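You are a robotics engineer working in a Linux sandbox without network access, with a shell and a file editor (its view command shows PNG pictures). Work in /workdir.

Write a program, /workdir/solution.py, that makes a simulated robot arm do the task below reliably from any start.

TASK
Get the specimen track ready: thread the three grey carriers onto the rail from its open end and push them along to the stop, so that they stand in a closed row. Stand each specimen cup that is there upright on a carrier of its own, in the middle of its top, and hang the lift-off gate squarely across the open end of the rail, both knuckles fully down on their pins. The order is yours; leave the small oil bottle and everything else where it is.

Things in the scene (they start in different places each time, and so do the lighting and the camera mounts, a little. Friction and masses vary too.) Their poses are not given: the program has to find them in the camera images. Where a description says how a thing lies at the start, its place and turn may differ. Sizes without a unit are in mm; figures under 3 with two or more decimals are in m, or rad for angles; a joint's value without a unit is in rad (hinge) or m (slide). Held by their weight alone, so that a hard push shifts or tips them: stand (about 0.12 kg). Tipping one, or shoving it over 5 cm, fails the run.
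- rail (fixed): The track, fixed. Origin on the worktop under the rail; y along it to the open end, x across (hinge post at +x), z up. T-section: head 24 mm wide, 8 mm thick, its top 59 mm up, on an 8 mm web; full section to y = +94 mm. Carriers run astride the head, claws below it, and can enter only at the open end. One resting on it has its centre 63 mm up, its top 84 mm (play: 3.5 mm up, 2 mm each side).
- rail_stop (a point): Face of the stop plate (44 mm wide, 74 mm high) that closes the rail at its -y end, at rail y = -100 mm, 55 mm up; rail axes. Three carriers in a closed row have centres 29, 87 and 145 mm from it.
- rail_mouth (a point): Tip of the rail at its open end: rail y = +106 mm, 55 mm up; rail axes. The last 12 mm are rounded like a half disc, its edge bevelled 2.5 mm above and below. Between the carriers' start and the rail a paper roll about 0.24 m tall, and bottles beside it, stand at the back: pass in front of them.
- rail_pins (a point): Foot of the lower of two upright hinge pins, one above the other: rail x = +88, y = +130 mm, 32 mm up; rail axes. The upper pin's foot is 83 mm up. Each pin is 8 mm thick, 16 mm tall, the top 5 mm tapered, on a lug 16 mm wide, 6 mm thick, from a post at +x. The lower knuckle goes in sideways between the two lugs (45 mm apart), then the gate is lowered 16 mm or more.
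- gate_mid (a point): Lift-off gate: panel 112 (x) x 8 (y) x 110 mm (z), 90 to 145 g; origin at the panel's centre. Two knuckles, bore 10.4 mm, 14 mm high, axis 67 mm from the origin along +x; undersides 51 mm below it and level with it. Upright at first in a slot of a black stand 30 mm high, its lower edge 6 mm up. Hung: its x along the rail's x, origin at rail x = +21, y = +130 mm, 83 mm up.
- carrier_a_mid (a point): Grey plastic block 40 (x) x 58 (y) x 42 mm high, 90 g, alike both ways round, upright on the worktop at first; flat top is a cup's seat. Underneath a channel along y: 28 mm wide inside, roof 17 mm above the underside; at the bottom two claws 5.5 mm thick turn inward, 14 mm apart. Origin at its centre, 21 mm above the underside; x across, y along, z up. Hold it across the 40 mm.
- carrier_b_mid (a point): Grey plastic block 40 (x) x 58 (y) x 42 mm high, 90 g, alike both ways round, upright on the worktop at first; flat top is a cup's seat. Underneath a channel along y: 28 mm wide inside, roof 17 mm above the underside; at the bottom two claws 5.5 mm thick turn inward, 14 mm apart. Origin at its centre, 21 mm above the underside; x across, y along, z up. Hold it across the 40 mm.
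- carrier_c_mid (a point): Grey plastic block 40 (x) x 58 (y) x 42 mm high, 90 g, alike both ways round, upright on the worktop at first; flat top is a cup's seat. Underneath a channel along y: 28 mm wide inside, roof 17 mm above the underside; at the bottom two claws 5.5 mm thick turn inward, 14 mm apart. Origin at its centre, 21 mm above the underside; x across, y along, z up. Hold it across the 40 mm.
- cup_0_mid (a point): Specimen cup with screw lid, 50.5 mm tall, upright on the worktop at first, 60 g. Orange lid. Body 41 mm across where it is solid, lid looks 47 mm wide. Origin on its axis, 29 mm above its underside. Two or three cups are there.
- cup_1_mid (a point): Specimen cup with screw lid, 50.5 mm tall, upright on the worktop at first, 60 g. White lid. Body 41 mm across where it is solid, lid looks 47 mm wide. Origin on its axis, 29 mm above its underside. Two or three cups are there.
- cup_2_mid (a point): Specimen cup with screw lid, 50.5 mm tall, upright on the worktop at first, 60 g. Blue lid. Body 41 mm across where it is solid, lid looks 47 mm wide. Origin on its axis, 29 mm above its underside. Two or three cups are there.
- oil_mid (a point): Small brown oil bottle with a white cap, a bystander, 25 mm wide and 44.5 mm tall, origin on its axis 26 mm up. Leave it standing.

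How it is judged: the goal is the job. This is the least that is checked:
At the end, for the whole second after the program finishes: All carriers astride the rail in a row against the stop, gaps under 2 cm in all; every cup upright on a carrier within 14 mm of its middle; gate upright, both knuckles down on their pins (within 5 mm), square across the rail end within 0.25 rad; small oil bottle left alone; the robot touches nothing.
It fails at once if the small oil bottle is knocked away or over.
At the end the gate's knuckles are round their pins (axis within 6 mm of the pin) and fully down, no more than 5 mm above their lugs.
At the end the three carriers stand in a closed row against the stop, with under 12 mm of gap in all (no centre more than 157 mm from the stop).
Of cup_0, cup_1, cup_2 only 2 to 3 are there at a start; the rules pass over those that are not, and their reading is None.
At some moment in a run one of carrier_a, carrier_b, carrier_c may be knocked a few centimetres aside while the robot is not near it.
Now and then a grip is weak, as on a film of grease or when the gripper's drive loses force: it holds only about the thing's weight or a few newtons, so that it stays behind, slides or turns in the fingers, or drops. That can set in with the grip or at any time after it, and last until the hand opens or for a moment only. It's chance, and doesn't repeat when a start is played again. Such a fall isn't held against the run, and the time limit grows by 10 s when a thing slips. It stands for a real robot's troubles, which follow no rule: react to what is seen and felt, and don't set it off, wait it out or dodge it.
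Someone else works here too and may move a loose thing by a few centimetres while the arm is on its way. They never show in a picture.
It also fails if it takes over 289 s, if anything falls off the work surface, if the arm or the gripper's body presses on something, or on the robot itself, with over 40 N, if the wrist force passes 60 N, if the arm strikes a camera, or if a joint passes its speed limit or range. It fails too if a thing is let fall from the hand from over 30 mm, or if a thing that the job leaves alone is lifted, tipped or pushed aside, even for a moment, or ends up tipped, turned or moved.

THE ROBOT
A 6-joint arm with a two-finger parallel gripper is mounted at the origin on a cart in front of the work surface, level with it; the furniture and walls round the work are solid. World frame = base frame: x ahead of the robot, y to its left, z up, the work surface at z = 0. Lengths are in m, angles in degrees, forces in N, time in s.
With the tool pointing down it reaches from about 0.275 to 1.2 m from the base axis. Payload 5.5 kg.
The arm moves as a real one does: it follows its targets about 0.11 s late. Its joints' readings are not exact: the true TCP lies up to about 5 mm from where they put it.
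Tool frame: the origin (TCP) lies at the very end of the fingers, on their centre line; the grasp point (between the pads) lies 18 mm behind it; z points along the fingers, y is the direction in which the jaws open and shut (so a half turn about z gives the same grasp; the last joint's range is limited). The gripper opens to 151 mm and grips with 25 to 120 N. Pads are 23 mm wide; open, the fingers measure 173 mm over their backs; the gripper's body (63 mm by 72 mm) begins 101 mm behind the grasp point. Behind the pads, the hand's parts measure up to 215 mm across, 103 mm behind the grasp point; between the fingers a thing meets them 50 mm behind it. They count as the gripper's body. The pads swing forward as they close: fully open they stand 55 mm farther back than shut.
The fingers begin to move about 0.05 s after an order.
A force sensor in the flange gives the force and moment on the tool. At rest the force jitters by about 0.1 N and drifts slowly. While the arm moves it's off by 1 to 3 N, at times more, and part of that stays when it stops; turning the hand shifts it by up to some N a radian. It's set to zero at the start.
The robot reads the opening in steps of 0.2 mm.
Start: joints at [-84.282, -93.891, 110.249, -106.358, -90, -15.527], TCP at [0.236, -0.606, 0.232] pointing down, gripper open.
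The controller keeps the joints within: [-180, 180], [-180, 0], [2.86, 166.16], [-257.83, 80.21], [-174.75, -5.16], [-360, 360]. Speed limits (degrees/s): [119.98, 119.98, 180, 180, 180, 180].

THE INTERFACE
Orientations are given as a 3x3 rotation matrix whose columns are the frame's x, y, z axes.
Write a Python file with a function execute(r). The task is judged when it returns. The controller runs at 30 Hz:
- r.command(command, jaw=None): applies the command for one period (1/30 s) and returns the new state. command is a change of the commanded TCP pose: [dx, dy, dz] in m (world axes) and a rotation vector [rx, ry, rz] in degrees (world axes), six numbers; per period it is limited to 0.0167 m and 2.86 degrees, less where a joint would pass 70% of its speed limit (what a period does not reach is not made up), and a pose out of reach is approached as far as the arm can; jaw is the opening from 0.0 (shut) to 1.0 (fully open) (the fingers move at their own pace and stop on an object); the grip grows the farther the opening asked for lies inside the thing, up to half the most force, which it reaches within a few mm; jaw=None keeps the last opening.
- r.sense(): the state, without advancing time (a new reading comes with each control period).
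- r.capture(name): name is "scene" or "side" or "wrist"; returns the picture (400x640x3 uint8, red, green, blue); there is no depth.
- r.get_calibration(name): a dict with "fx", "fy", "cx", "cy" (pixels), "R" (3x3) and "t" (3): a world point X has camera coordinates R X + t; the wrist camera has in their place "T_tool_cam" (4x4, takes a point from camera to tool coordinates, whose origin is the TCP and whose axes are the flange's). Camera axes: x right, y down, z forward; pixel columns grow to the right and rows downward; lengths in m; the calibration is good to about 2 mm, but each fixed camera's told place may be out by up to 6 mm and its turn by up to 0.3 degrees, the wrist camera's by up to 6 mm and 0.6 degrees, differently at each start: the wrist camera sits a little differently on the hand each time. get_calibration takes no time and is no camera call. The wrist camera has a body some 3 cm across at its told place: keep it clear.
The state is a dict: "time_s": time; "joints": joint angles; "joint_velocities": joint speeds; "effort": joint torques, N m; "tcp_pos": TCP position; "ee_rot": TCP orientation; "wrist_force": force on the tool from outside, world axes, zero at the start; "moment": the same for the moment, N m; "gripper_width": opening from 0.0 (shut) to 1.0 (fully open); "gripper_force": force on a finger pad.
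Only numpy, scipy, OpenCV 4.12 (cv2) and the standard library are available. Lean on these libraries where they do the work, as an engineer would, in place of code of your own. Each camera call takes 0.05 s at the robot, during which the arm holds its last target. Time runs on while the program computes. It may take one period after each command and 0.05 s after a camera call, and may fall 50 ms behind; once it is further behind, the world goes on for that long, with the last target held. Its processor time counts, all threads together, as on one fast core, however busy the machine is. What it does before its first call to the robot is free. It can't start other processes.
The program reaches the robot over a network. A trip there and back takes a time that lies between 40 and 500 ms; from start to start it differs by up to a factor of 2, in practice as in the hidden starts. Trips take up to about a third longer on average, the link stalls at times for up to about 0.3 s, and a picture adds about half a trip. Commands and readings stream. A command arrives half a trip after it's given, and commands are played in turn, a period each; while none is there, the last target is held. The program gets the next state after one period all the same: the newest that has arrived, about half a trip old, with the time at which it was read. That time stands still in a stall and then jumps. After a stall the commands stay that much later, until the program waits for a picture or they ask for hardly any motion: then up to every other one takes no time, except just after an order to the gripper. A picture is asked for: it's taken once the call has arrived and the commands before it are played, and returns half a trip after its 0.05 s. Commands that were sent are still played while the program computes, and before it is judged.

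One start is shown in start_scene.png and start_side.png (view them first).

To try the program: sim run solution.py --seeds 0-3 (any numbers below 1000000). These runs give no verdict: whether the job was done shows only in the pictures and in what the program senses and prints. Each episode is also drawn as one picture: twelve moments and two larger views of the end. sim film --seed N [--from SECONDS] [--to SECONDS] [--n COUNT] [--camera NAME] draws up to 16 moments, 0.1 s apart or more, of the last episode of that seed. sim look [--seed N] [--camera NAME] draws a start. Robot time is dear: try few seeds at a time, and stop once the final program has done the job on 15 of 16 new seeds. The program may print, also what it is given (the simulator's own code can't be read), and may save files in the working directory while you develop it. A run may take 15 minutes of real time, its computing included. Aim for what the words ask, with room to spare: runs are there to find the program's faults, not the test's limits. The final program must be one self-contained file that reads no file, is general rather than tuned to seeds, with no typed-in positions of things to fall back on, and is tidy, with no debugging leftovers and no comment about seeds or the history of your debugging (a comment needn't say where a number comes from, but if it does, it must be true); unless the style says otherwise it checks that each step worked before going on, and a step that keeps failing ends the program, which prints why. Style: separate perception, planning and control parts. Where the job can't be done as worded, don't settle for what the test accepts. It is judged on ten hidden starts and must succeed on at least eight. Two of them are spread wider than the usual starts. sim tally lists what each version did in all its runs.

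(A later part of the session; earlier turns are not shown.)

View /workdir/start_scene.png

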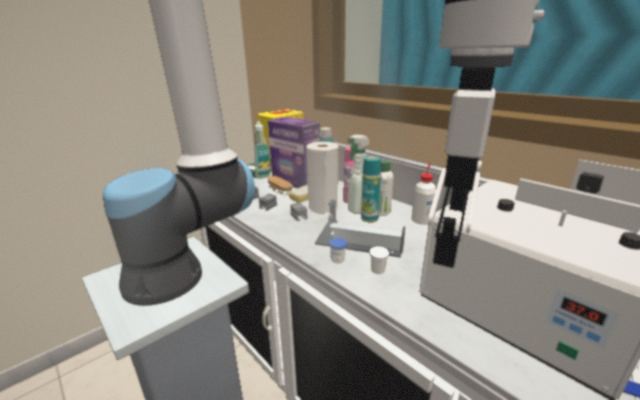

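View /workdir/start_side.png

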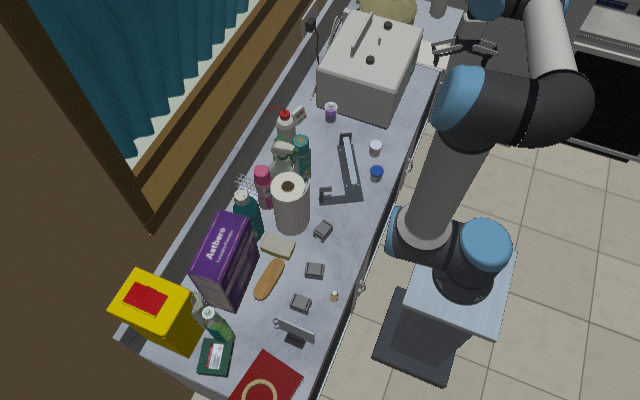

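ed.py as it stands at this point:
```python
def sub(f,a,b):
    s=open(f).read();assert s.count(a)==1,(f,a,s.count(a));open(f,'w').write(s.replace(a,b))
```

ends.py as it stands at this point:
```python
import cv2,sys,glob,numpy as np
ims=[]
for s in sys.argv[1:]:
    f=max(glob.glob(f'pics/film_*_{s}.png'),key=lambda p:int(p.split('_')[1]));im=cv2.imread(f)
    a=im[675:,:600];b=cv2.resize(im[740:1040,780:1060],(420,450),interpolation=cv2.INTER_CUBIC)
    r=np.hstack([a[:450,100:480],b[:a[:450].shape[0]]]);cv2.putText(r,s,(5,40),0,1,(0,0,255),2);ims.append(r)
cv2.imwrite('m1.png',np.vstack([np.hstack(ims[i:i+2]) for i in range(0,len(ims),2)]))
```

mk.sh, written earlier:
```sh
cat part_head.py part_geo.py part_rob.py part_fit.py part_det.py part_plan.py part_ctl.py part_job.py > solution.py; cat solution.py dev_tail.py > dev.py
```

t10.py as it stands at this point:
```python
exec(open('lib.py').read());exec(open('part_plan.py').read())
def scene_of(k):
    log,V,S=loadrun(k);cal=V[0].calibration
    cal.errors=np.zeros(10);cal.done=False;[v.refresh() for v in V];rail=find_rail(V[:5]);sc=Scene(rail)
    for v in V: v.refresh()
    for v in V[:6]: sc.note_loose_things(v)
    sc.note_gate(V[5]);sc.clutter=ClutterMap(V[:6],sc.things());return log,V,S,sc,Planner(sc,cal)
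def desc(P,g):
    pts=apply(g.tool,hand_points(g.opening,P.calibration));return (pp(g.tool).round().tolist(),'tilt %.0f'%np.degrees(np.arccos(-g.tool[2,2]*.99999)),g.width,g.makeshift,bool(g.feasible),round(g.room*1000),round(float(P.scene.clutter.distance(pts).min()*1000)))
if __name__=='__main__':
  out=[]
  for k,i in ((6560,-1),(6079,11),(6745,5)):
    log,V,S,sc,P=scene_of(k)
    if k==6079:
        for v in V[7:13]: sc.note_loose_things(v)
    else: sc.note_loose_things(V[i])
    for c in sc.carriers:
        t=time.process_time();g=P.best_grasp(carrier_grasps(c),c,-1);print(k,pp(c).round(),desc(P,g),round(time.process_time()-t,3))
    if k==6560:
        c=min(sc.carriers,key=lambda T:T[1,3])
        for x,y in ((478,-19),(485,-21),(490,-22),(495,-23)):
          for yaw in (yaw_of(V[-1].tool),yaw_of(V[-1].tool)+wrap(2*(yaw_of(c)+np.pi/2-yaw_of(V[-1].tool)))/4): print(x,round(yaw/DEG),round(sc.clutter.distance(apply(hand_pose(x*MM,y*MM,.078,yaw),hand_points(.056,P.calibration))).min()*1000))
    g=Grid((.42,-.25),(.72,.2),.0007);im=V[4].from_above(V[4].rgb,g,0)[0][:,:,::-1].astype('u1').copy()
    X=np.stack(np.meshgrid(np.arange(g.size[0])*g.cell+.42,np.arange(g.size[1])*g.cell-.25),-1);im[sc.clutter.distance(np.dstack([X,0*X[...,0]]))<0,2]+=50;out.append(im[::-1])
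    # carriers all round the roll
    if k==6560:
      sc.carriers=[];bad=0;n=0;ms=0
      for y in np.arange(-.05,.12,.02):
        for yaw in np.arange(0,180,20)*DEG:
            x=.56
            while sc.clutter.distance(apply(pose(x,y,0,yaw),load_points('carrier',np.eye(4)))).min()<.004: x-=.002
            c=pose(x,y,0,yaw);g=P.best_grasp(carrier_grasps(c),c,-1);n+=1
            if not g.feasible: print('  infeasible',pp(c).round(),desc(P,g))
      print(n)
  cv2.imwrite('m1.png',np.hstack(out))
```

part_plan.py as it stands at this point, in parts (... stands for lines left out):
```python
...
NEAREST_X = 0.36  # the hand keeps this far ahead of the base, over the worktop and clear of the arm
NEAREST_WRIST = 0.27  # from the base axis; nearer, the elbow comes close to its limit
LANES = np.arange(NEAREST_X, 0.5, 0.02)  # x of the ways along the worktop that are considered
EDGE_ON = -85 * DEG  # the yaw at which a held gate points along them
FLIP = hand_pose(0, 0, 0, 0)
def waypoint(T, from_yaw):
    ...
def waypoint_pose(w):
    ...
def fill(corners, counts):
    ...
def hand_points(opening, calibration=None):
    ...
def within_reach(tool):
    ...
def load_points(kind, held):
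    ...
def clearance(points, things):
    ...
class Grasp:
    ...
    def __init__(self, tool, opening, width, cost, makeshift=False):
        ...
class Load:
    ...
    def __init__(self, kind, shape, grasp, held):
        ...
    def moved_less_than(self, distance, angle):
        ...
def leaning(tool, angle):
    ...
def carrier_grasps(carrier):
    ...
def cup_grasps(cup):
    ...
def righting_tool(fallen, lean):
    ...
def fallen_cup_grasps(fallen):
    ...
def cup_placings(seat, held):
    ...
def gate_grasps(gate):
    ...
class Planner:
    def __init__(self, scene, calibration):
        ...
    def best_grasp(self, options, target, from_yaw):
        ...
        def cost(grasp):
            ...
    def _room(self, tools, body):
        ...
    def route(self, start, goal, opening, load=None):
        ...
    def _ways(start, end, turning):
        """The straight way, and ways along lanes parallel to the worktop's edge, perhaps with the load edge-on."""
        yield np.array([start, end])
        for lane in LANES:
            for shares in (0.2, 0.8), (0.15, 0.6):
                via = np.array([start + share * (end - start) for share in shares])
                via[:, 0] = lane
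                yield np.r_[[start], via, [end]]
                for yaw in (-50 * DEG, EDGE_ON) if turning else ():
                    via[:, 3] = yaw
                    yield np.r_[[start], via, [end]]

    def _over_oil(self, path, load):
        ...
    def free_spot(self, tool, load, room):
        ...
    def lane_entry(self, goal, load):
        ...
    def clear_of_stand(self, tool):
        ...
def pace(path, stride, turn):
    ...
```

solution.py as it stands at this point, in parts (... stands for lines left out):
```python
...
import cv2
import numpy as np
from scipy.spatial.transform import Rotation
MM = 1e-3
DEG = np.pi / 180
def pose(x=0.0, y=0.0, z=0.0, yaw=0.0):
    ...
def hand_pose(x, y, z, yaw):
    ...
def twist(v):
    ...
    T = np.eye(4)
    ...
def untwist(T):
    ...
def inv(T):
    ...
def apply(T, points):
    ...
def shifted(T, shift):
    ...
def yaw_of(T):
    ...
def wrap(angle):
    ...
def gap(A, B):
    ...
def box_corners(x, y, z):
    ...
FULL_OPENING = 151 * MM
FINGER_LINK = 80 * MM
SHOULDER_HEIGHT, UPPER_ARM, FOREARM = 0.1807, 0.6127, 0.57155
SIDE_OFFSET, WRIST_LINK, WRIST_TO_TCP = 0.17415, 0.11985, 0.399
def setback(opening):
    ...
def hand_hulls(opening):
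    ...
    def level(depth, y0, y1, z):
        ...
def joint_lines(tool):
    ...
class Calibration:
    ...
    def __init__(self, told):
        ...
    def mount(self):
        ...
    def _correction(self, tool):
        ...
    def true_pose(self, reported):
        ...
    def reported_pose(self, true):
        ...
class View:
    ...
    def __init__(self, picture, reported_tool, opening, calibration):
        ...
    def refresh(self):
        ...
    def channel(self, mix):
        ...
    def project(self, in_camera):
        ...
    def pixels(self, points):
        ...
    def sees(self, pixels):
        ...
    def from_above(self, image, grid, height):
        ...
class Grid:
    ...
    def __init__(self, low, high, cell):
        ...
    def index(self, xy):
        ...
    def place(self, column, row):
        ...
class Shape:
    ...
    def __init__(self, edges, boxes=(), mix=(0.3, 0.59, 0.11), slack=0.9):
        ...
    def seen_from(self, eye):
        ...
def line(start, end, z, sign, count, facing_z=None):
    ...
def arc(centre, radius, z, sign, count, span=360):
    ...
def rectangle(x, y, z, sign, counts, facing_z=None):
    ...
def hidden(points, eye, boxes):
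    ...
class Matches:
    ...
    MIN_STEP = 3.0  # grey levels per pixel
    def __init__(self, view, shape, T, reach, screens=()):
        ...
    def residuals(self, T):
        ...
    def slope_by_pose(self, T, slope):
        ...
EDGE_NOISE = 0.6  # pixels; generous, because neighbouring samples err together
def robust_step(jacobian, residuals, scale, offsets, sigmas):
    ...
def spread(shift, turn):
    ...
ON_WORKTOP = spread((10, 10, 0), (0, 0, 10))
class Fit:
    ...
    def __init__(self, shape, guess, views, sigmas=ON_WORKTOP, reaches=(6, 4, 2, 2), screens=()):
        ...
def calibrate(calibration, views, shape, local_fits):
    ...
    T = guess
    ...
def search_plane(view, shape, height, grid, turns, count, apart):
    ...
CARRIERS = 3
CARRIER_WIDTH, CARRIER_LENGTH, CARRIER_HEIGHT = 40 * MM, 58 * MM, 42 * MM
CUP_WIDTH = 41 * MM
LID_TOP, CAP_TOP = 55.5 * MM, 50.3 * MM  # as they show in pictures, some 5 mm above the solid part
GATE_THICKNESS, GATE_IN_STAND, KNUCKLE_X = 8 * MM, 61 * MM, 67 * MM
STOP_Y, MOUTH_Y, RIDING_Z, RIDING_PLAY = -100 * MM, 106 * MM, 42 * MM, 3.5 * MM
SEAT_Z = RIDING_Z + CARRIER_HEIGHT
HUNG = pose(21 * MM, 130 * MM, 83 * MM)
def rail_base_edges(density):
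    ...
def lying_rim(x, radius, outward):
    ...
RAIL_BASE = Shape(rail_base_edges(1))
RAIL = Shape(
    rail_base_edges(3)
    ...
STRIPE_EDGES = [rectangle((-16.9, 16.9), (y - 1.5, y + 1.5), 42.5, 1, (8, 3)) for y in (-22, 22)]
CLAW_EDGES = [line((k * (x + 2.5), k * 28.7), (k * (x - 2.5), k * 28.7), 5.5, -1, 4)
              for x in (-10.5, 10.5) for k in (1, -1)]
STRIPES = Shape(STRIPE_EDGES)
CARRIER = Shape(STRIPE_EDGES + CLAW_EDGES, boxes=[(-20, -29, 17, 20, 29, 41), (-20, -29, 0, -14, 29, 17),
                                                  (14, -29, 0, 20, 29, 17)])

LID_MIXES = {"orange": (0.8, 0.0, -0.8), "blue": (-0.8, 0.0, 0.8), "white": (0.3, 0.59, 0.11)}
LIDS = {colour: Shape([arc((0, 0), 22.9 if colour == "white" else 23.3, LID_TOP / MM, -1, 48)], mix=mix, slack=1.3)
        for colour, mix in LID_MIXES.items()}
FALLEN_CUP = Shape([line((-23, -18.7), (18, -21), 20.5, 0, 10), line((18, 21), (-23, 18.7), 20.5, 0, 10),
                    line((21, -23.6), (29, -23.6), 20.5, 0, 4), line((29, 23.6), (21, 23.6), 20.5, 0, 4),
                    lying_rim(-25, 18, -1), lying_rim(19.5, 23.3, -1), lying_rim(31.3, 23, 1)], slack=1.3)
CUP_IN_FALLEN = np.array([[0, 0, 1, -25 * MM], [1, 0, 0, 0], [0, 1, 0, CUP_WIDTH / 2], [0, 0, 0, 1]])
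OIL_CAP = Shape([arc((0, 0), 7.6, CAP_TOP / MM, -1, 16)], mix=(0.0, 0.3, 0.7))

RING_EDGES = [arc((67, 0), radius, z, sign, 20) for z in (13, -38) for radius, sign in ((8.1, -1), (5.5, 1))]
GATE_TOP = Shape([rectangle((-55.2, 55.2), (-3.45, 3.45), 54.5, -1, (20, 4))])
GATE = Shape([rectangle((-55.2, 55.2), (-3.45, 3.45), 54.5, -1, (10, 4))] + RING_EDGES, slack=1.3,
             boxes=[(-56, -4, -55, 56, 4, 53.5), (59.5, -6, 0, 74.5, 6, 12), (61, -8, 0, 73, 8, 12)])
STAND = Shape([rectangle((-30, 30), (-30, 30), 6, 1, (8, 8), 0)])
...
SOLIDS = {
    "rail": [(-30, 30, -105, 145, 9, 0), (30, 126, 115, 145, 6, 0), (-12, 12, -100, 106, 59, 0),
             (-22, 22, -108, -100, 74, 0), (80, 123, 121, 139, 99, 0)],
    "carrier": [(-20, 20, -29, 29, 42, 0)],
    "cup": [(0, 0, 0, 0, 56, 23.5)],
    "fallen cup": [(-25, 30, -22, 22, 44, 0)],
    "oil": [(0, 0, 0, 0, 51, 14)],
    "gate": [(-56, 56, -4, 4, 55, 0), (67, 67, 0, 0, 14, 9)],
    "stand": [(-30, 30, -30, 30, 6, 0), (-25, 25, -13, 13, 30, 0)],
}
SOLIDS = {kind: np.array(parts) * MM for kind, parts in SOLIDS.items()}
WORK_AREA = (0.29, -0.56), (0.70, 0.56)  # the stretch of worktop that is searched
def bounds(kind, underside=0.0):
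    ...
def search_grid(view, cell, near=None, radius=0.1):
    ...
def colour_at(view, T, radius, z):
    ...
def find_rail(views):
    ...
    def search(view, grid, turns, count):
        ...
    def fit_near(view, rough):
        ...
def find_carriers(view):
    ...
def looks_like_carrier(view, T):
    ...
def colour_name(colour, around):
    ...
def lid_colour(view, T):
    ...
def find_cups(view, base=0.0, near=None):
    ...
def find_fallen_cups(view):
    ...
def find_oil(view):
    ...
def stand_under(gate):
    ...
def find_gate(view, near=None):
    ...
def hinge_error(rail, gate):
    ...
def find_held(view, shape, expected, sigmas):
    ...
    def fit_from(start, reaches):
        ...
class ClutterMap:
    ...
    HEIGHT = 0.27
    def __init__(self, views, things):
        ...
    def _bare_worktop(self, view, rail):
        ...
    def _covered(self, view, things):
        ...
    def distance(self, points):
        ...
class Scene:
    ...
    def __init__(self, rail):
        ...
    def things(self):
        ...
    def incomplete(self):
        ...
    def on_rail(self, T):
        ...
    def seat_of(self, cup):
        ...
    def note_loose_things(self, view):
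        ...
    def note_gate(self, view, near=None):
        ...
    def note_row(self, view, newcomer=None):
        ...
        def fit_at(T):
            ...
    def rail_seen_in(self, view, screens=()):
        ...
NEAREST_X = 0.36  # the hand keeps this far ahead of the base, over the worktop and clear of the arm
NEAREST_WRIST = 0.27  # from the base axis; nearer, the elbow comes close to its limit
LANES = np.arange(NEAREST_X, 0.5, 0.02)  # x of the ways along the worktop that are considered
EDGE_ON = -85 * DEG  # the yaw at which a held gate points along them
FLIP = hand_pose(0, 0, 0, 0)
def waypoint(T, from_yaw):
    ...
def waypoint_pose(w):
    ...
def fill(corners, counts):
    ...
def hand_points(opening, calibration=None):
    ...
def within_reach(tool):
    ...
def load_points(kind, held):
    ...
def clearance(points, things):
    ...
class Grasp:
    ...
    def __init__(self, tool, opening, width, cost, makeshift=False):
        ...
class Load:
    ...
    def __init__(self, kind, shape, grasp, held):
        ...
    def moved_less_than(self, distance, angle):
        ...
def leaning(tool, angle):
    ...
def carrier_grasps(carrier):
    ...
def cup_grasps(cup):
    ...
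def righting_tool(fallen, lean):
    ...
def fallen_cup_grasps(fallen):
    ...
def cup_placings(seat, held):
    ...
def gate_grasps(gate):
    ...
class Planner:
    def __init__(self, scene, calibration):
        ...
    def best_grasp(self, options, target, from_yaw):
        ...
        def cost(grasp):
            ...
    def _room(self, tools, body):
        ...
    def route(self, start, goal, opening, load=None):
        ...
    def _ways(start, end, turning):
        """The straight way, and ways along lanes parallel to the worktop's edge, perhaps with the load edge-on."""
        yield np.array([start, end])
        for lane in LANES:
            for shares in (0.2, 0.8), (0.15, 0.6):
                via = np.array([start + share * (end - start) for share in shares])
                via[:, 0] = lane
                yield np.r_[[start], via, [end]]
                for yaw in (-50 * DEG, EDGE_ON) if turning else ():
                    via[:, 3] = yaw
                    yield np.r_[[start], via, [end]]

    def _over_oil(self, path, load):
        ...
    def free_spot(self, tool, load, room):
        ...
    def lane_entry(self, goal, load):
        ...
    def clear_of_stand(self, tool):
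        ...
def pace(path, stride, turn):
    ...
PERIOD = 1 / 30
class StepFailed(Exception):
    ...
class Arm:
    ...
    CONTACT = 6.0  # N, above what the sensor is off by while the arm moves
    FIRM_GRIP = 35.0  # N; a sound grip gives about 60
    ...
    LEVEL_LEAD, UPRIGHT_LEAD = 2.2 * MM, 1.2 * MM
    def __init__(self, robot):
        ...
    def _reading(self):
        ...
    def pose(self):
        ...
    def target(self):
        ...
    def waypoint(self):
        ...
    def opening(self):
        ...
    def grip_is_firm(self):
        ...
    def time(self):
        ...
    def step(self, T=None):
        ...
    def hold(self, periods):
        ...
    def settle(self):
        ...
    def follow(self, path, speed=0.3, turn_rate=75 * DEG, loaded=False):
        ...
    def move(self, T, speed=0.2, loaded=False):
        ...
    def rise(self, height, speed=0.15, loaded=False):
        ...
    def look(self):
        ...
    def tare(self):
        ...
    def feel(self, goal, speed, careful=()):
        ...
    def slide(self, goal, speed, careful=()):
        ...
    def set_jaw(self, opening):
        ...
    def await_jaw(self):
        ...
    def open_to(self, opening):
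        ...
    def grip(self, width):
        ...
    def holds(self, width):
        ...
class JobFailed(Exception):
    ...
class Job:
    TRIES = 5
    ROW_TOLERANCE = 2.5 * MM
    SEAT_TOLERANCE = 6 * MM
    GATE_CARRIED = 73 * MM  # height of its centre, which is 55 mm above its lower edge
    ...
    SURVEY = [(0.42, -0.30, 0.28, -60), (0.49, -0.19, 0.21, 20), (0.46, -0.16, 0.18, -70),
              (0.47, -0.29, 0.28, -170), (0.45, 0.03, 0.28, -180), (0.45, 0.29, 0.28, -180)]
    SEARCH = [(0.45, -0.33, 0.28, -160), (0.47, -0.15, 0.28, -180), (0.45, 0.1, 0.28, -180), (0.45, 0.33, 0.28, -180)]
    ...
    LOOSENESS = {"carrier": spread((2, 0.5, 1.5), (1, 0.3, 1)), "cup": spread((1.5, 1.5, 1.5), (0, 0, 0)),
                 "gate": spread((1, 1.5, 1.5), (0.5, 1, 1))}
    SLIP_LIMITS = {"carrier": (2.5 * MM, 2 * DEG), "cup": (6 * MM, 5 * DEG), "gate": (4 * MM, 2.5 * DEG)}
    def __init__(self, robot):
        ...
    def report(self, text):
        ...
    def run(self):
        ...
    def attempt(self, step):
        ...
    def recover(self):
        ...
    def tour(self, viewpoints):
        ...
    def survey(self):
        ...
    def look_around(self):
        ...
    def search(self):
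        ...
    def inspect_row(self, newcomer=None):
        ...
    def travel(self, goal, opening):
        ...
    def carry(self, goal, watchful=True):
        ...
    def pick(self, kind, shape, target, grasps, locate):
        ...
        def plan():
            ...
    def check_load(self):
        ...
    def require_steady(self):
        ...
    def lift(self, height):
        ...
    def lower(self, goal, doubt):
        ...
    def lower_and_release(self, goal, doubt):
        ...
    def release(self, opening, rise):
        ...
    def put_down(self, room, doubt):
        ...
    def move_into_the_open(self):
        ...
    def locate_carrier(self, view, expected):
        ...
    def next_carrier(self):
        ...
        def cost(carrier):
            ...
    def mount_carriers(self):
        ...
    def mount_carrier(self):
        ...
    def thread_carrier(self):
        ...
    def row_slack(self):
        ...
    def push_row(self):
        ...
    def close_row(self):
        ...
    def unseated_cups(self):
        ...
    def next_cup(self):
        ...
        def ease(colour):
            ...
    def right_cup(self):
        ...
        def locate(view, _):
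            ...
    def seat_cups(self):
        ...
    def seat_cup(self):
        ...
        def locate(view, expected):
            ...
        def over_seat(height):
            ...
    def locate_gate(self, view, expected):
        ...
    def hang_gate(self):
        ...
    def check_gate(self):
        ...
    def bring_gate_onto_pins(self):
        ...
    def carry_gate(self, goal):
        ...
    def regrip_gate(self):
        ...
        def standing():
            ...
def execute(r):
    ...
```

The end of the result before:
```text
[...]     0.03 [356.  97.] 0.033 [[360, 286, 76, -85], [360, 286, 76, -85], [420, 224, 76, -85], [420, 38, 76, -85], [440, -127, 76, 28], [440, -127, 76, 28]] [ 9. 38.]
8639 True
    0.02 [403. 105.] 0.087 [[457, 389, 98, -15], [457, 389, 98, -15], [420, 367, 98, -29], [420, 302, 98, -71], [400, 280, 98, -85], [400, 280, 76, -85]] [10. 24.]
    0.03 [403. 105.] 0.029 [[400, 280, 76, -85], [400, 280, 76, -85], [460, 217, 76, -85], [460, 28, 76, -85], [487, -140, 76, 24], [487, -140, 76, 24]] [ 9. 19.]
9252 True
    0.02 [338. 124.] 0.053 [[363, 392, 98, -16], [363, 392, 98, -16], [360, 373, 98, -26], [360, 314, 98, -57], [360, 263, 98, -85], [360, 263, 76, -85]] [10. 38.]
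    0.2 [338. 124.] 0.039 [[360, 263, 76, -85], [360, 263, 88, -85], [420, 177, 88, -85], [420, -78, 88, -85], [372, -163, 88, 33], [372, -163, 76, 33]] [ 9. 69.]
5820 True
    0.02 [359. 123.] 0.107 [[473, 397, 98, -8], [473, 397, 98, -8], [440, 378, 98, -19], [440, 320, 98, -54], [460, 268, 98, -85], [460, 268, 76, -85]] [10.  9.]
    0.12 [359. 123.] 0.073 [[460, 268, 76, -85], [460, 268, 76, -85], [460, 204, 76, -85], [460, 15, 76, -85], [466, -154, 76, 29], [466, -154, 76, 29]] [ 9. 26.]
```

```bash
cd /workdir && python3 - <<'E'
from ed import sub
P='part_plan.py'
sub(P,'''        for lane in LANES:
            for shares in (0.2, 0.8), (0.15, 0.6):
''','''        stretches = [(0.2, 0.8), (0.15, 0.6)] + ([(0.15, 0.7), (0.15, 0.5)] if turning else [])
        for lane in LANES:
            for shares in stretches:
''')
E
sh mk.sh; python3 t15.py | cut -c1-200 | awk 'NR%3!=2'
```

```text
612 True
    0.24 [389. 161.] 0.03 [[420, 272, 76, -85], [420, 272, 88, -85], [460, 206, 88, -85], [460, 52, 88, -85], [476, -169, 88, 31], [476, -169, 76, 31]] [ 9. 19.]
9706 True
    0.04 [352. 141.] 0.039 [[400, 296, 76, -85], [400, 296, 76, -85], [420, 232, 76, -85], [420, 82, 76, -85], [482, -133, 76, 24], [482, -133, 76, 24]] [ 9. 27.]
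3530 True
    0.43 [370. 185.] 0.022 [[420, 234, 76, -85], [420, 234, 88, -85], [420, 173, 88, -85], [420, -52, 88, -85], [415, -174, 88, 37], [415, -174, 76, 37]] [ 9. 69.]
589 True
    0.43 [362. 147.] 0.027 [[360, 280, 76, -85], [360, 280, 88, -85], [440, 212, 88, -85], [440, -39, 88, -85], [454, -176, 88, 35], [454, -176, 76, 35]] [ 9. 30.]
5649 True
    1.63 [372. 132.] 0.012 [[420, 208, 76, -85], [420, 208, 121, -85], [400, 143, 121, -85], [400, -95, 121, -85], [402, -226, 121, 37], [402, -226, 76, 37]] [ 9. 75.]
8299 True
    0.31 [351. 193.] 0.037 [[400, 288, 76, -85], [400, 288, 88, -85], [420, 218, 88, -85], [420, -39, 88, -85], [452, -179, 88, 39], [452, -179, 76, 39]] [ 9. 37.]
1794 True
    0.04 [353. 107.] 0.039 [[380, 291, 76, -85], [380, 291, 76, -85], [420, 223, 76, -85], [420, -25, 76, -85], [442, -160, 76, 37], [442, -160, 76, 37]] [ 9. 44.]
3561 True
    0.29 [360. 174.] 0.052 [[440, 221, 76, -85], [440, 221, 88, -85], [440, 158, 88, -85], [440, -74, 88, -85], [436, -200, 88, 33], [436, -200, 76, 33]] [ 9. 45.]
5812 True
    0.04 [367. 256.] 0.065 [[460, 258, 76, -85], [460, 258, 76, -85], [460, 199, 76, -85], [460, 24, 76, -85], [480, -132, 76, 24], [480, -132, 76, 24]] [ 9. 22.]
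2524 True
    0.04 [356.  97.] 0.036 [[360, 286, 76, -85], [360, 286, 76, -85], [420, 224, 76, -85], [420, -3, 76, -85], [440, -127, 76, 28], [440, -127, 76, 28]] [ 9. 38.]
8639 True
    0.06 [403. 105.] 0.029 [[400, 280, 76, -85], [400, 280, 76, -85], [460, 217, 76, -85], [460, 28, 76, -85], [487, -140, 76, 24], [487, -140, 76, 24]] [ 9. 19.]
9252 True
    0.35 [338. 124.] 0.039 [[360, 263, 76, -85], [360, 263, 88, -85], [420, 177, 88, -85], [420, -78, 88, -85], [372, -163, 88, 33], [372, -163, 76, 33]] [ 9. 69.]
5820 True
    0.25 [359. 123.] 0.07 [[460, 268, 76, -85], [460, 268, 76, -85], [460, 204, 76, -85], [460, 57, 76, -85], [466, -154, 76, 29], [466, -154, 76, 29]] [ 9. 21.]
```

```bash
cd /workdir && cat >> t15.py <<'E'
    if p[1,2]>.1:
      for lane in (.42,.44,.46):
        q=p.copy();q[1:-1,2]=.088;q[2:4,0]=lane;st=pace(q,.01,.08);pts=np.array([apply(waypoint_pose(w),np.r_[hand_points(.008,P.calibration),load_points('gate',L.held)]) for w in st])
        print('        ',lane,[(kd,round(clearance(pts,[(kd,T)]).min()*1000),np.round(st[clearance(pts,[(kd,T)]).argmin()][:4]*[1000,1000,1000,57])) for kd,T in sc.things() if clearance(pts,[(kd,T)]).min()<.0105],len(st),round(sc.clutter.distance(pts).min()*1000),sc.clutter.distance(pts).min(1).argmin(),sc.clutter.distance(pts[[0,-1]]).min(1)*1000)
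E
python3 t15.py | grep -A6 5649
```

```text
5649 True
    0.03 [372. 132.] 0.031 [[404, 338, 98, -11], [404, 338, 98, -11], [400, 318, 98, -22], [400, 273, 98, -48], [420, 208, 98, -85], [420, 208, 76, -85]] [10. 30.]
    1.62 [372. 132.] 0.012 [[420, 208, 76, -85], [420, 208, 121, -85], [400, 143, 121, -85], [400, -95, 121, -85], [402, -226, 121, 37], [402, -226, 76, 37]] [ 9. 75.]
         0.42 [('rail', 6, array([ 408., -182.,   88.,   -4.]))] 63 69 17 [75. 99.]
         0.44 [('rail', 3, array([ 412., -192.,   88.,    5.]))] 63 48 18 [75. 99.]
         0.46 [('rail', -3, array([ 451., -115.,   88.,  -67.]))] 64 30 18 [75. 99.]
8299 True
```

```bash
cd /workdir && python3 - <<'E'
from ed import sub
P='part_plan.py'
sub(P,'''                    via[:, 3] = yaw
''','''                    via[:, 3], via[1, 0] = yaw, min(lane, end[0])  # it needs room to turn before the end
''')
E
sh mk.sh; python3 t15.py | cut -c1-200 | awk 'NR%3==0'; awk 'length>120{print FILENAME": "FNR": "$0}' solution.py
```

```text
    0.23 [389. 161.] 0.03 [[420, 272, 76, -85], [420, 272, 88, -85], [460, 206, 88, -85], [460, 52, 88, -85], [476, -169, 88, 31], [476, -169, 76, 31]] [ 9. 19.]
    0.04 [352. 141.] 0.039 [[400, 296, 76, -85], [400, 296, 76, -85], [420, 232, 76, -85], [420, 82, 76, -85], [482, -133, 76, 24], [482, -133, 76, 24]] [ 9. 27.]
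    0.29 [370. 185.] 0.032 [[420, 234, 76, -85], [420, 234, 88, -85], [440, 173, 88, -85], [415, -52, 88, -85], [415, -174, 88, 37], [415, -174, 76, 37]] [ 9. 51.]
    0.4 [362. 147.] 0.032 [[360, 280, 76, -85], [360, 280, 88, -85], [460, 212, 88, -85], [454, -39, 88, -85], [454, -176, 88, 35], [454, -176, 76, 35]] [ 9. 27.]
    0.3 [372. 132.] 0.028 [[420, 208, 76, -85], [420, 208, 88, -85], [440, 143, 88, -85], [402, -95, 88, -85], [402, -226, 88, 37], [402, -226, 76, 37]] [ 9. 51.]
    0.31 [351. 193.] 0.037 [[400, 288, 76, -85], [400, 288, 88, -85], [420, 218, 88, -85], [420, -39, 88, -85], [452, -179, 88, 39], [452, -179, 76, 39]] [ 9. 37.]
    0.04 [353. 107.] 0.039 [[380, 291, 76, -85], [380, 291, 76, -85], [420, 223, 76, -85], [420, -25, 76, -85], [442, -160, 76, 37], [442, -160, 76, 37]] [ 9. 44.]
    0.29 [360. 174.] 0.052 [[440, 221, 76, -85], [440, 221, 88, -85], [440, 158, 88, -85], [436, -74, 88, -85], [436, -200, 88, 33], [436, -200, 76, 33]] [ 9. 48.]
    0.04 [367. 256.] 0.065 [[460, 258, 76, -85], [460, 258, 76, -85], [460, 199, 76, -85], [460, 24, 76, -85], [480, -132, 76, 24], [480, -132, 76, 24]] [ 9. 22.]
    0.04 [356.  97.] 0.036 [[360, 286, 76, -85], [360, 286, 76, -85], [420, 224, 76, -85], [420, -3, 76, -85], [440, -127, 76, 28], [440, -127, 76, 28]] [ 9. 38.]
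    0.05 [403. 105.] 0.029 [[400, 280, 76, -85], [400, 280, 76, -85], [460, 217, 76, -85], [460, 28, 76, -85], [487, -140, 76, 24], [487, -140, 76, 24]] [ 9. 19.]
    0.4 [338. 124.] 0.034 [[360, 263, 76, -85], [360, 263, 88, -85], [440, 199, 88, -85], [372, -35, 88, -85], [372, -163, 88, 33], [372, -163, 76, 33]] [ 9. 55.]
    0.25 [359. 123.] 0.07 [[460, 268, 76, -85], [460, 268, 76, -85], [460, 204, 76, -85], [460, 57, 76, -85], [466, -154, 76, 29], [466, -154, 76, 29]] [ 9. 21.]
```

```bash
cd /workdir && cat > t21.py <<'E'
exec(open('lib.py').read())
from collections import defaultdict
near=defaultdict(list);far=defaultdict(list)
for k in (9706,3530,589,5649,8299,1794,3561,5812,2524,8639):
    log,V,S=loadrun(k)
    def sh(c,r): return Shape([arc((0, 0), r, LID_TOP / MM, -1, 48)], mix=LID_MIXES[c], slack=1.3)
    for i,e,h in log['ev']:
        v=V[i]
        if h is None or not .035<v.opening<.041 or e[2,3]<.019: continue
        c=lid_colour(v,v.tool@h)
        if c is None: continue
        for r in (22.7,22.9,23.1,23.3):
            F=Fit(sh(c,r),v.tool@e,[v],spread((1.5,1.5,1.5),(0,0,0)),(4,3,2,2));near[c,r].append((inv(v.tool)@F.pose)[:3,3]*1000-e[:3,3]*1000)
    for v in V:
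        for base in (0,SEAT_Z):
          if v.opening>.045:
            for c,T in find_cups(v,base).items():
                for r in (22.7,22.9,23.1,23.3): far[c,r].append(Fit(sh(c,r),T,[v],spread((5,5,0),(0,0,0)),(3,2,2)).support)
for k in sorted(near): print(k,len(near[k]),np.median(near[k],0),len(far[k]),np.percentile(far[k],[0,2,5,50]))
E
python3 t21.py
```

```text
('blue', 22.7) 12 [ 0.67  0.03 -1.18] 70 [0.68 0.73 0.74 1.  ]
('blue', 22.9) 12 [-0.05  0.05 -0.07] 70 [0.65 0.87 0.9  1.  ]
('blue', 23.1) 12 [-0.6   0.09  0.93] 70 [0.65 0.92 0.96 1.  ]
('blue', 23.3) 12 [-1.07  0.12  2.18] 70 [0.65 0.83 0.84 1.  ]
('orange', 22.7) 20 [ 0.97 -0.13 -1.98] 122 [0.58 0.68 0.86 1.  ]
('orange', 22.9) 20 [ 0.36 -0.07 -0.63] 122 [0.75 0.77 0.92 1.  ]
('orange', 23.1) 20 [-0.28 -0.01  0.45] 122 [0.75 0.78 0.96 1.  ]
('orange', 23.3) 20 [-0.96  0.06  1.69] 122 [0.78 0.91 0.94 1.  ]
('white', 22.7) 17 [ 0.78 -0.12 -1.21] 95 [0.88 0.95 0.98 1.  ]
('white', 22.9) 17 [ 0.17 -0.07 -0.07] 95 [0.94 0.97 0.98 1.  ]
('white', 23.1) 17 [-0.42 -0.02  1.27] 95 [0.69 0.83 0.95 1.  ]
('white', 23.3) 17 [-1.    0.03  2.38] 95 [0.5  0.65 0.7  0.94]
```

```bash
cd /workdir && python3 - <<'E'
from ed import sub
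sub('part_det.py','''22.9 if colour == "white" else 23.3, LID_TOP / MM, -1, 48)], mix=mix, slack=1.3)
        for colour''','''23, LID_TOP / MM, -1, 48)], mix=mix, slack=1.3) for colour''')
E
sh mk.sh; awk 'length>120{print FILENAME": "FNR": "$0}' solution.py; sim run solution.py --seeds 106 2>&1 | cut -c1-220 | grep -v drawn
```

```text
seed 106: ran (142.65 s, 4.22 s of it while the program computed)
  peaks (forces smoothed over 0.04 s; joint_speed as a share of its limit): {'wrist_N': 13.3, 'joint_speed': 0.62}; upsets: ['carrier_a knocked at 51.7 s']
  printed:
      12.8 s  found 3 carriers and the cups: blue, white
      32.2 s  carrier 1 is on the rail, gaps 0.2 mm
      50.8 s  carrier 2 is on the rail, gaps 0.3 mm
      69.5 s  carrier 3 is on the rail, gaps 0.3 mm
      84.2 s  the blue cup stands 3.0 mm from its carrier's middle
      93.5 s  seat_cup: the cup slips as it is lifted
     110.2 s  the white cup stands 2.3 mm from its carrier's middle
     139.0 s  the knuckles are 3.3 mm off their seats, the gate 0.5 deg askew
     141.3 s  the track is ready
1 run
```

```bash
cd /workdir && sim film --seed 106 --from 134 --to 142 --n 6 --camera wrist; cat > t22.py <<'E'
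exec(open('t10.py').read().split("if __name__")[0])
for k in (612,9706,3530):
  log,V,S,sc,P=scene_of(k)
  print(k,P.calibration.errors*1000,np.array([Fit(RAIL,sc.rail,[v],spread((0,0,0),(0,0,0)),(2,)).support for v in V[:5]]))
  if k==612: cv2.imwrite('m2.png',np.vstack([np.hstack([draw(V[i],[(RAIL,sc.rail)],1.4) for i in j]) for j in ((0,1),(2,3))]))
  for c in sc.cups: print(c,[pp(f[c])[:2].round(1).tolist() for f in map(find_cups,V[:6]) if c in f])
E
python3 t22.py
```

View /workdir/m2.png

```text
picture: /workdir/pics/part_4_106.png
612 [-2.61  0.92  0.9   1.57  7.15  0.5   2.49 -0.08  3.68  3.1 ] [0.95 0.99 0.99 0.84 0.96]
blue [[504.2, -339.9], [504.0, -340.5], [503.9, -339.8], [504.1, -340.8]]
white [[407.8, -298.0], [407.4, -298.7], [407.6, -298.7], [408.0, -297.9], [407.8, -298.9]]
9706 [ 2.99  1.66 -5.06  6.81  3.54  4.78  1.33 -0.73  5.03  3.94] [0.98 1.   0.97 0.98 0.97]
orange [[375.4, -265.5], [375.3, -265.8], [375.2, -265.4], [375.5, -265.4], [375.5, -265.9]]
blue [[446.1, -375.4], [446.0, -375.1]]
3530 [-0.04  3.33  4.88 10.02 -3.98 -2.47 -0.39 -0.16  4.82  4.78] [0.96 0.99 1.   1.   0.96]
orange [[370.4, -303.1], [370.1, -303.4], [370.1, -303.1], [370.3, -303.0], [370.0, -297.0]]
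white [[375.5, -433.6], [375.0, -434.0]]
blue [[501.9, -427.9], [501.9, -427.2]]
```

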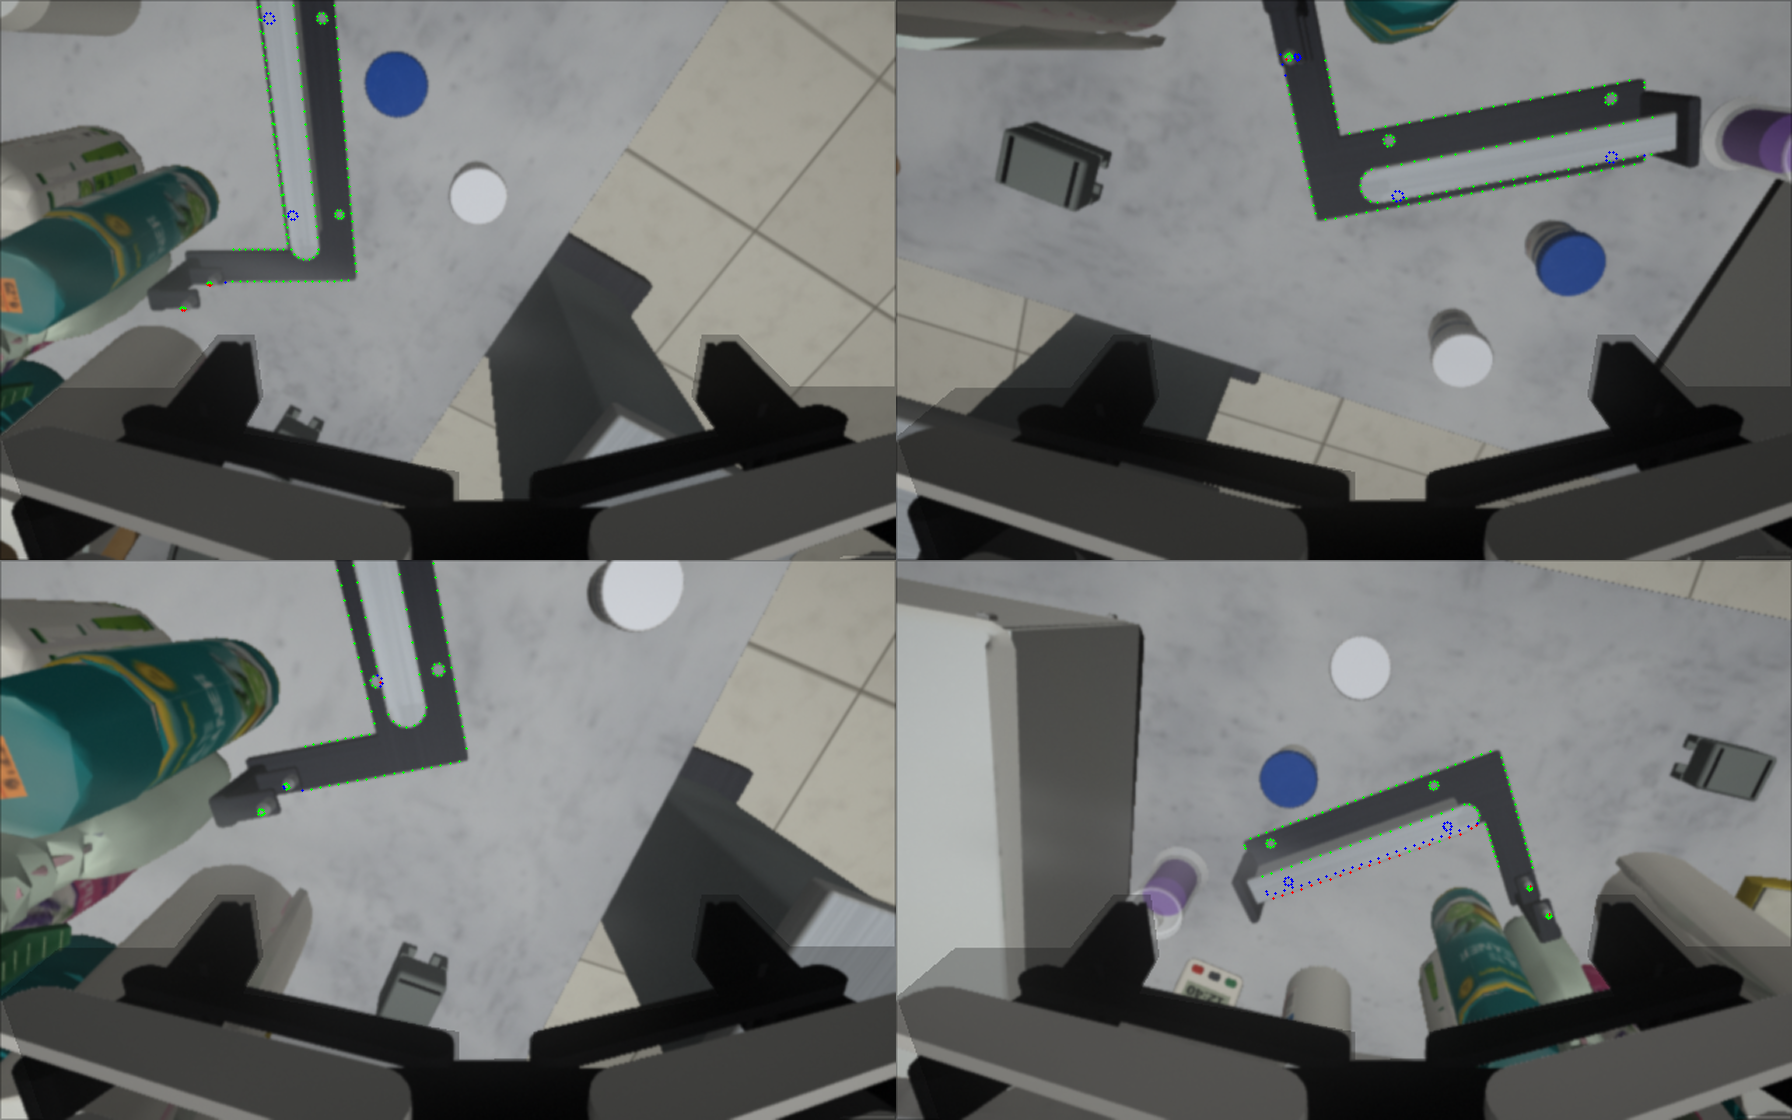

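View /workdir/pics/part_4_106.png

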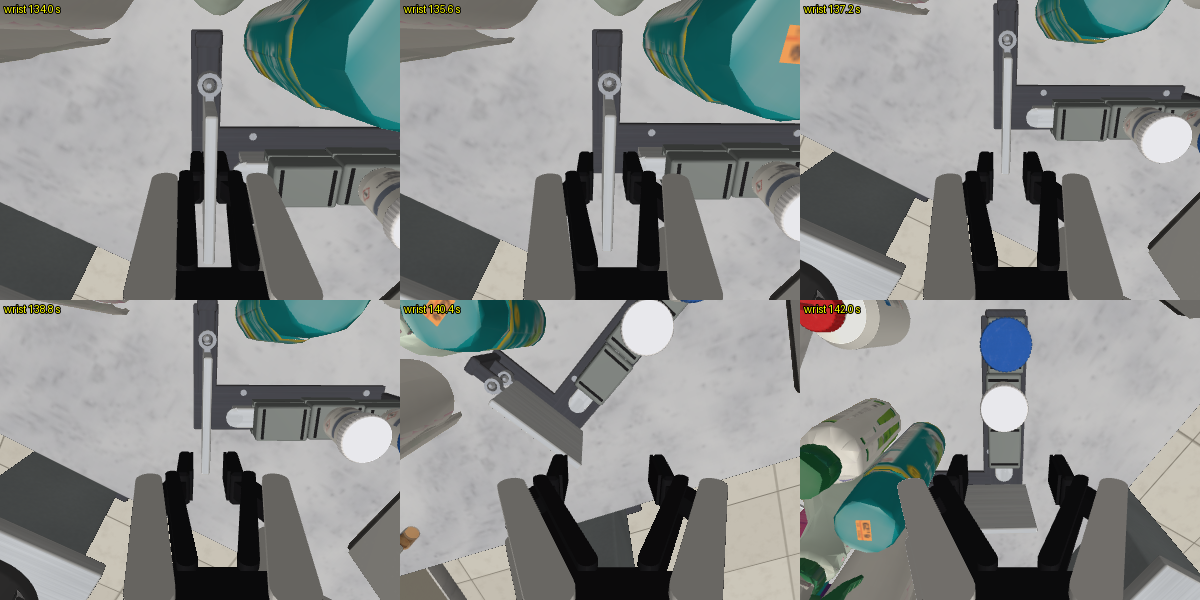

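```bash
cd /workdir && sim run solution.py --seeds 110-115 2>&1 | cut -c1-220 | grep -v drawn | tee b1.txt; python3 ends.py 110 111 112 113 114 115
```

View /workdir/m1.png

```text
seed 110: ran (248.32 s, 6.82 s of it while the program computed)
  peaks (forces smoothed over 0.04 s; joint_speed as a share of its limit): {'wrist_N': 19.71, 'joint_speed': 0.61}; upsets: ['carrier_b knocked at 44.8 s']
  printed:
      12.9 s  found 3 carriers and the cups: blue, orange, white
      34.4 s  carrier 1 is on the rail, gaps 0.1 mm
      44.0 s  mount_carrier: the carrier slips as it is lifted
      65.1 s  carrier 2 is on the rail, gaps 0.3 mm
      79.4 s  put a carrier down in the open
      97.7 s  carrier 3 is on the rail, gaps 0.4 mm
     113.8 s  the blue cup stands 2.8 mm from its carrier's middle
     129.2 s  the orange cup stands 2.0 mm from its carrier's middle
     148.8 s  the white cup stands 1.8 mm from its carrier's middle
     177.8 s  the knuckles did not go onto the pins
     193.1 s  the knuckles did not go onto the pins
     210.4 s  the knuckles did not go onto the pins
     226.9 s  the knuckles did not go onto the pins
     244.8 s  the knuckles are 2.2 mm off their seats, the gate 0.2 deg askew
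     247.0 s  the track is ready
seed 111: ran (167.49 s, 4.88 s of it while the program computed)
  peaks (forces smoothed over 0.04 s; joint_speed as a share of its limit): {'wrist_N': 13.74, 'joint_speed': 0.61}; upsets: ['carrier_a knocked at 11.2 s']
  printed:
      12.8 s  found 3 carriers and the cups: orange, white
      34.0 s  carrier 1 is on the rail, gaps -0.0 mm
      51.4 s  carrier 2 is on the rail, gaps -0.0 mm
      61.2 s  mount_carrier: the carrier slips as it is lifted
      80.9 s  carrier 3 is on the rail, gaps 0.1 mm
      99.4 s  the orange cup stands 1.9 mm from its carrier's middle
     108.7 s  seat_cup: the cup slips in the fingers
     134.3 s  the white cup stands 2.1 mm from its carrier's middle
     164.0 s  the knuckles are 1.1 mm off their seats, the gate 0.2 deg askew
     166.1 s  the track is ready
seed 112: ran (144.49 s, 3.81 s of it while the program computed)
  peaks (forces smoothed over 0.04 s; joint_speed as a share of its limit): {'wrist_N': 15.39, 'joint_speed': 0.62}; upsets: ['carrier_a knocked at 58.0 s']
  printed:
      13.2 s  found 3 carriers and the cups: orange, white
      36.6 s  carrier 1 is on the rail, gaps 0.1 mm
      57.1 s  carrier 2 is on the rail, gaps 0.2 mm
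      75.9 s  carrier 3 is on the rail, gaps 0.3 mm
      94.7 s  the orange cup stands 0.3 mm from its carrier's middle
     110.5 s  the white cup stands 1.0 mm from its carrier's middle
     140.8 s  the knuckles are 1.0 mm off their seats, the gate 0.5 deg askew
     143.1 s  the track is ready
seed 113: ran (138.24 s, 4.01 s of it while the program computed)
  peaks (forces smoothed over 0.04 s; joint_speed as a share of its limit): {'wrist_N': 14.72, 'joint_speed': 0.57}
  printed:
      13.0 s  found 3 carriers and the cups: blue, orange
      34.9 s  carrier 1 is on the rail, gaps 0.2 mm
      54.7 s  carrier 2 is on the rail, gaps 0.6 mm
      73.9 s  carrier 3 is on the rail, gaps 0.3 mm
      89.8 s  the blue cup stands 1.0 mm from its carrier's middle
     104.6 s  the orange cup stands 0.5 mm from its carrier's middle
     134.7 s  the knuckles are 1.0 mm off their seats, the gate 0.3 deg askew
     136.9 s  the track is ready
seed 114: ran (165.41 s, 5.48 s of it while the program computed)
  peaks (forces smoothed over 0.04 s; joint_speed as a share of its limit): {'wrist_N': 13.43, 'joint_speed': 0.58}; upsets: ['carrier_a knocked at 7.8 s']
  printed:
      12.6 s  found 3 carriers and the cups: blue, orange, white
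      23.7 s  mount_carrier: the carrier slips as it is lifted
      43.4 s  carrier 1 is on the rail, gaps 0.1 mm
      60.3 s  carrier 2 is on the rail, gaps 0.4 mm
      80.7 s  carrier 3 is on the rail, gaps 0.3 mm
      98.8 s  the blue cup stands 0.1 mm from its carrier's middle
     113.2 s  the orange cup stands 0.4 mm from its carrier's middle
     132.7 s  the white cup stands 0.5 mm from its carrier's middle
     161.9 s  the knuckles are 1.7 mm off their seats, the gate 0.1 deg askew
     164.1 s  the track is ready
seed 115: ran (140.32 s, 4.53 s of it while the program computed)
  peaks (forces smoothed over 0.04 s; joint_speed as a share of its limit): {'wrist_N': 15.6, 'joint_speed': 0.61}; upsets: ['carrier_a knocked at 29.7 s']
  printed:
      12.9 s  found 3 carriers and the cups: blue, orange
      34.0 s  carrier 1 is on the rail, gaps 0.1 mm
      36.9 s  mount_carrier: the carrier is not where it was
      57.7 s  carrier 2 is on the rail, gaps 0.4 mm
      75.9 s  carrier 3 is on the rail, gaps 0.5 mm
      91.6 s  the blue cup stands 1.6 mm from its carrier's middle
     106.9 s  the orange cup stands 0.8 mm from its carrier's middle
     136.8 s  the knuckles are 1.1 mm off their seats, the gate 0.4 deg askew
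     138.9 s  the track is ready
6 run
```

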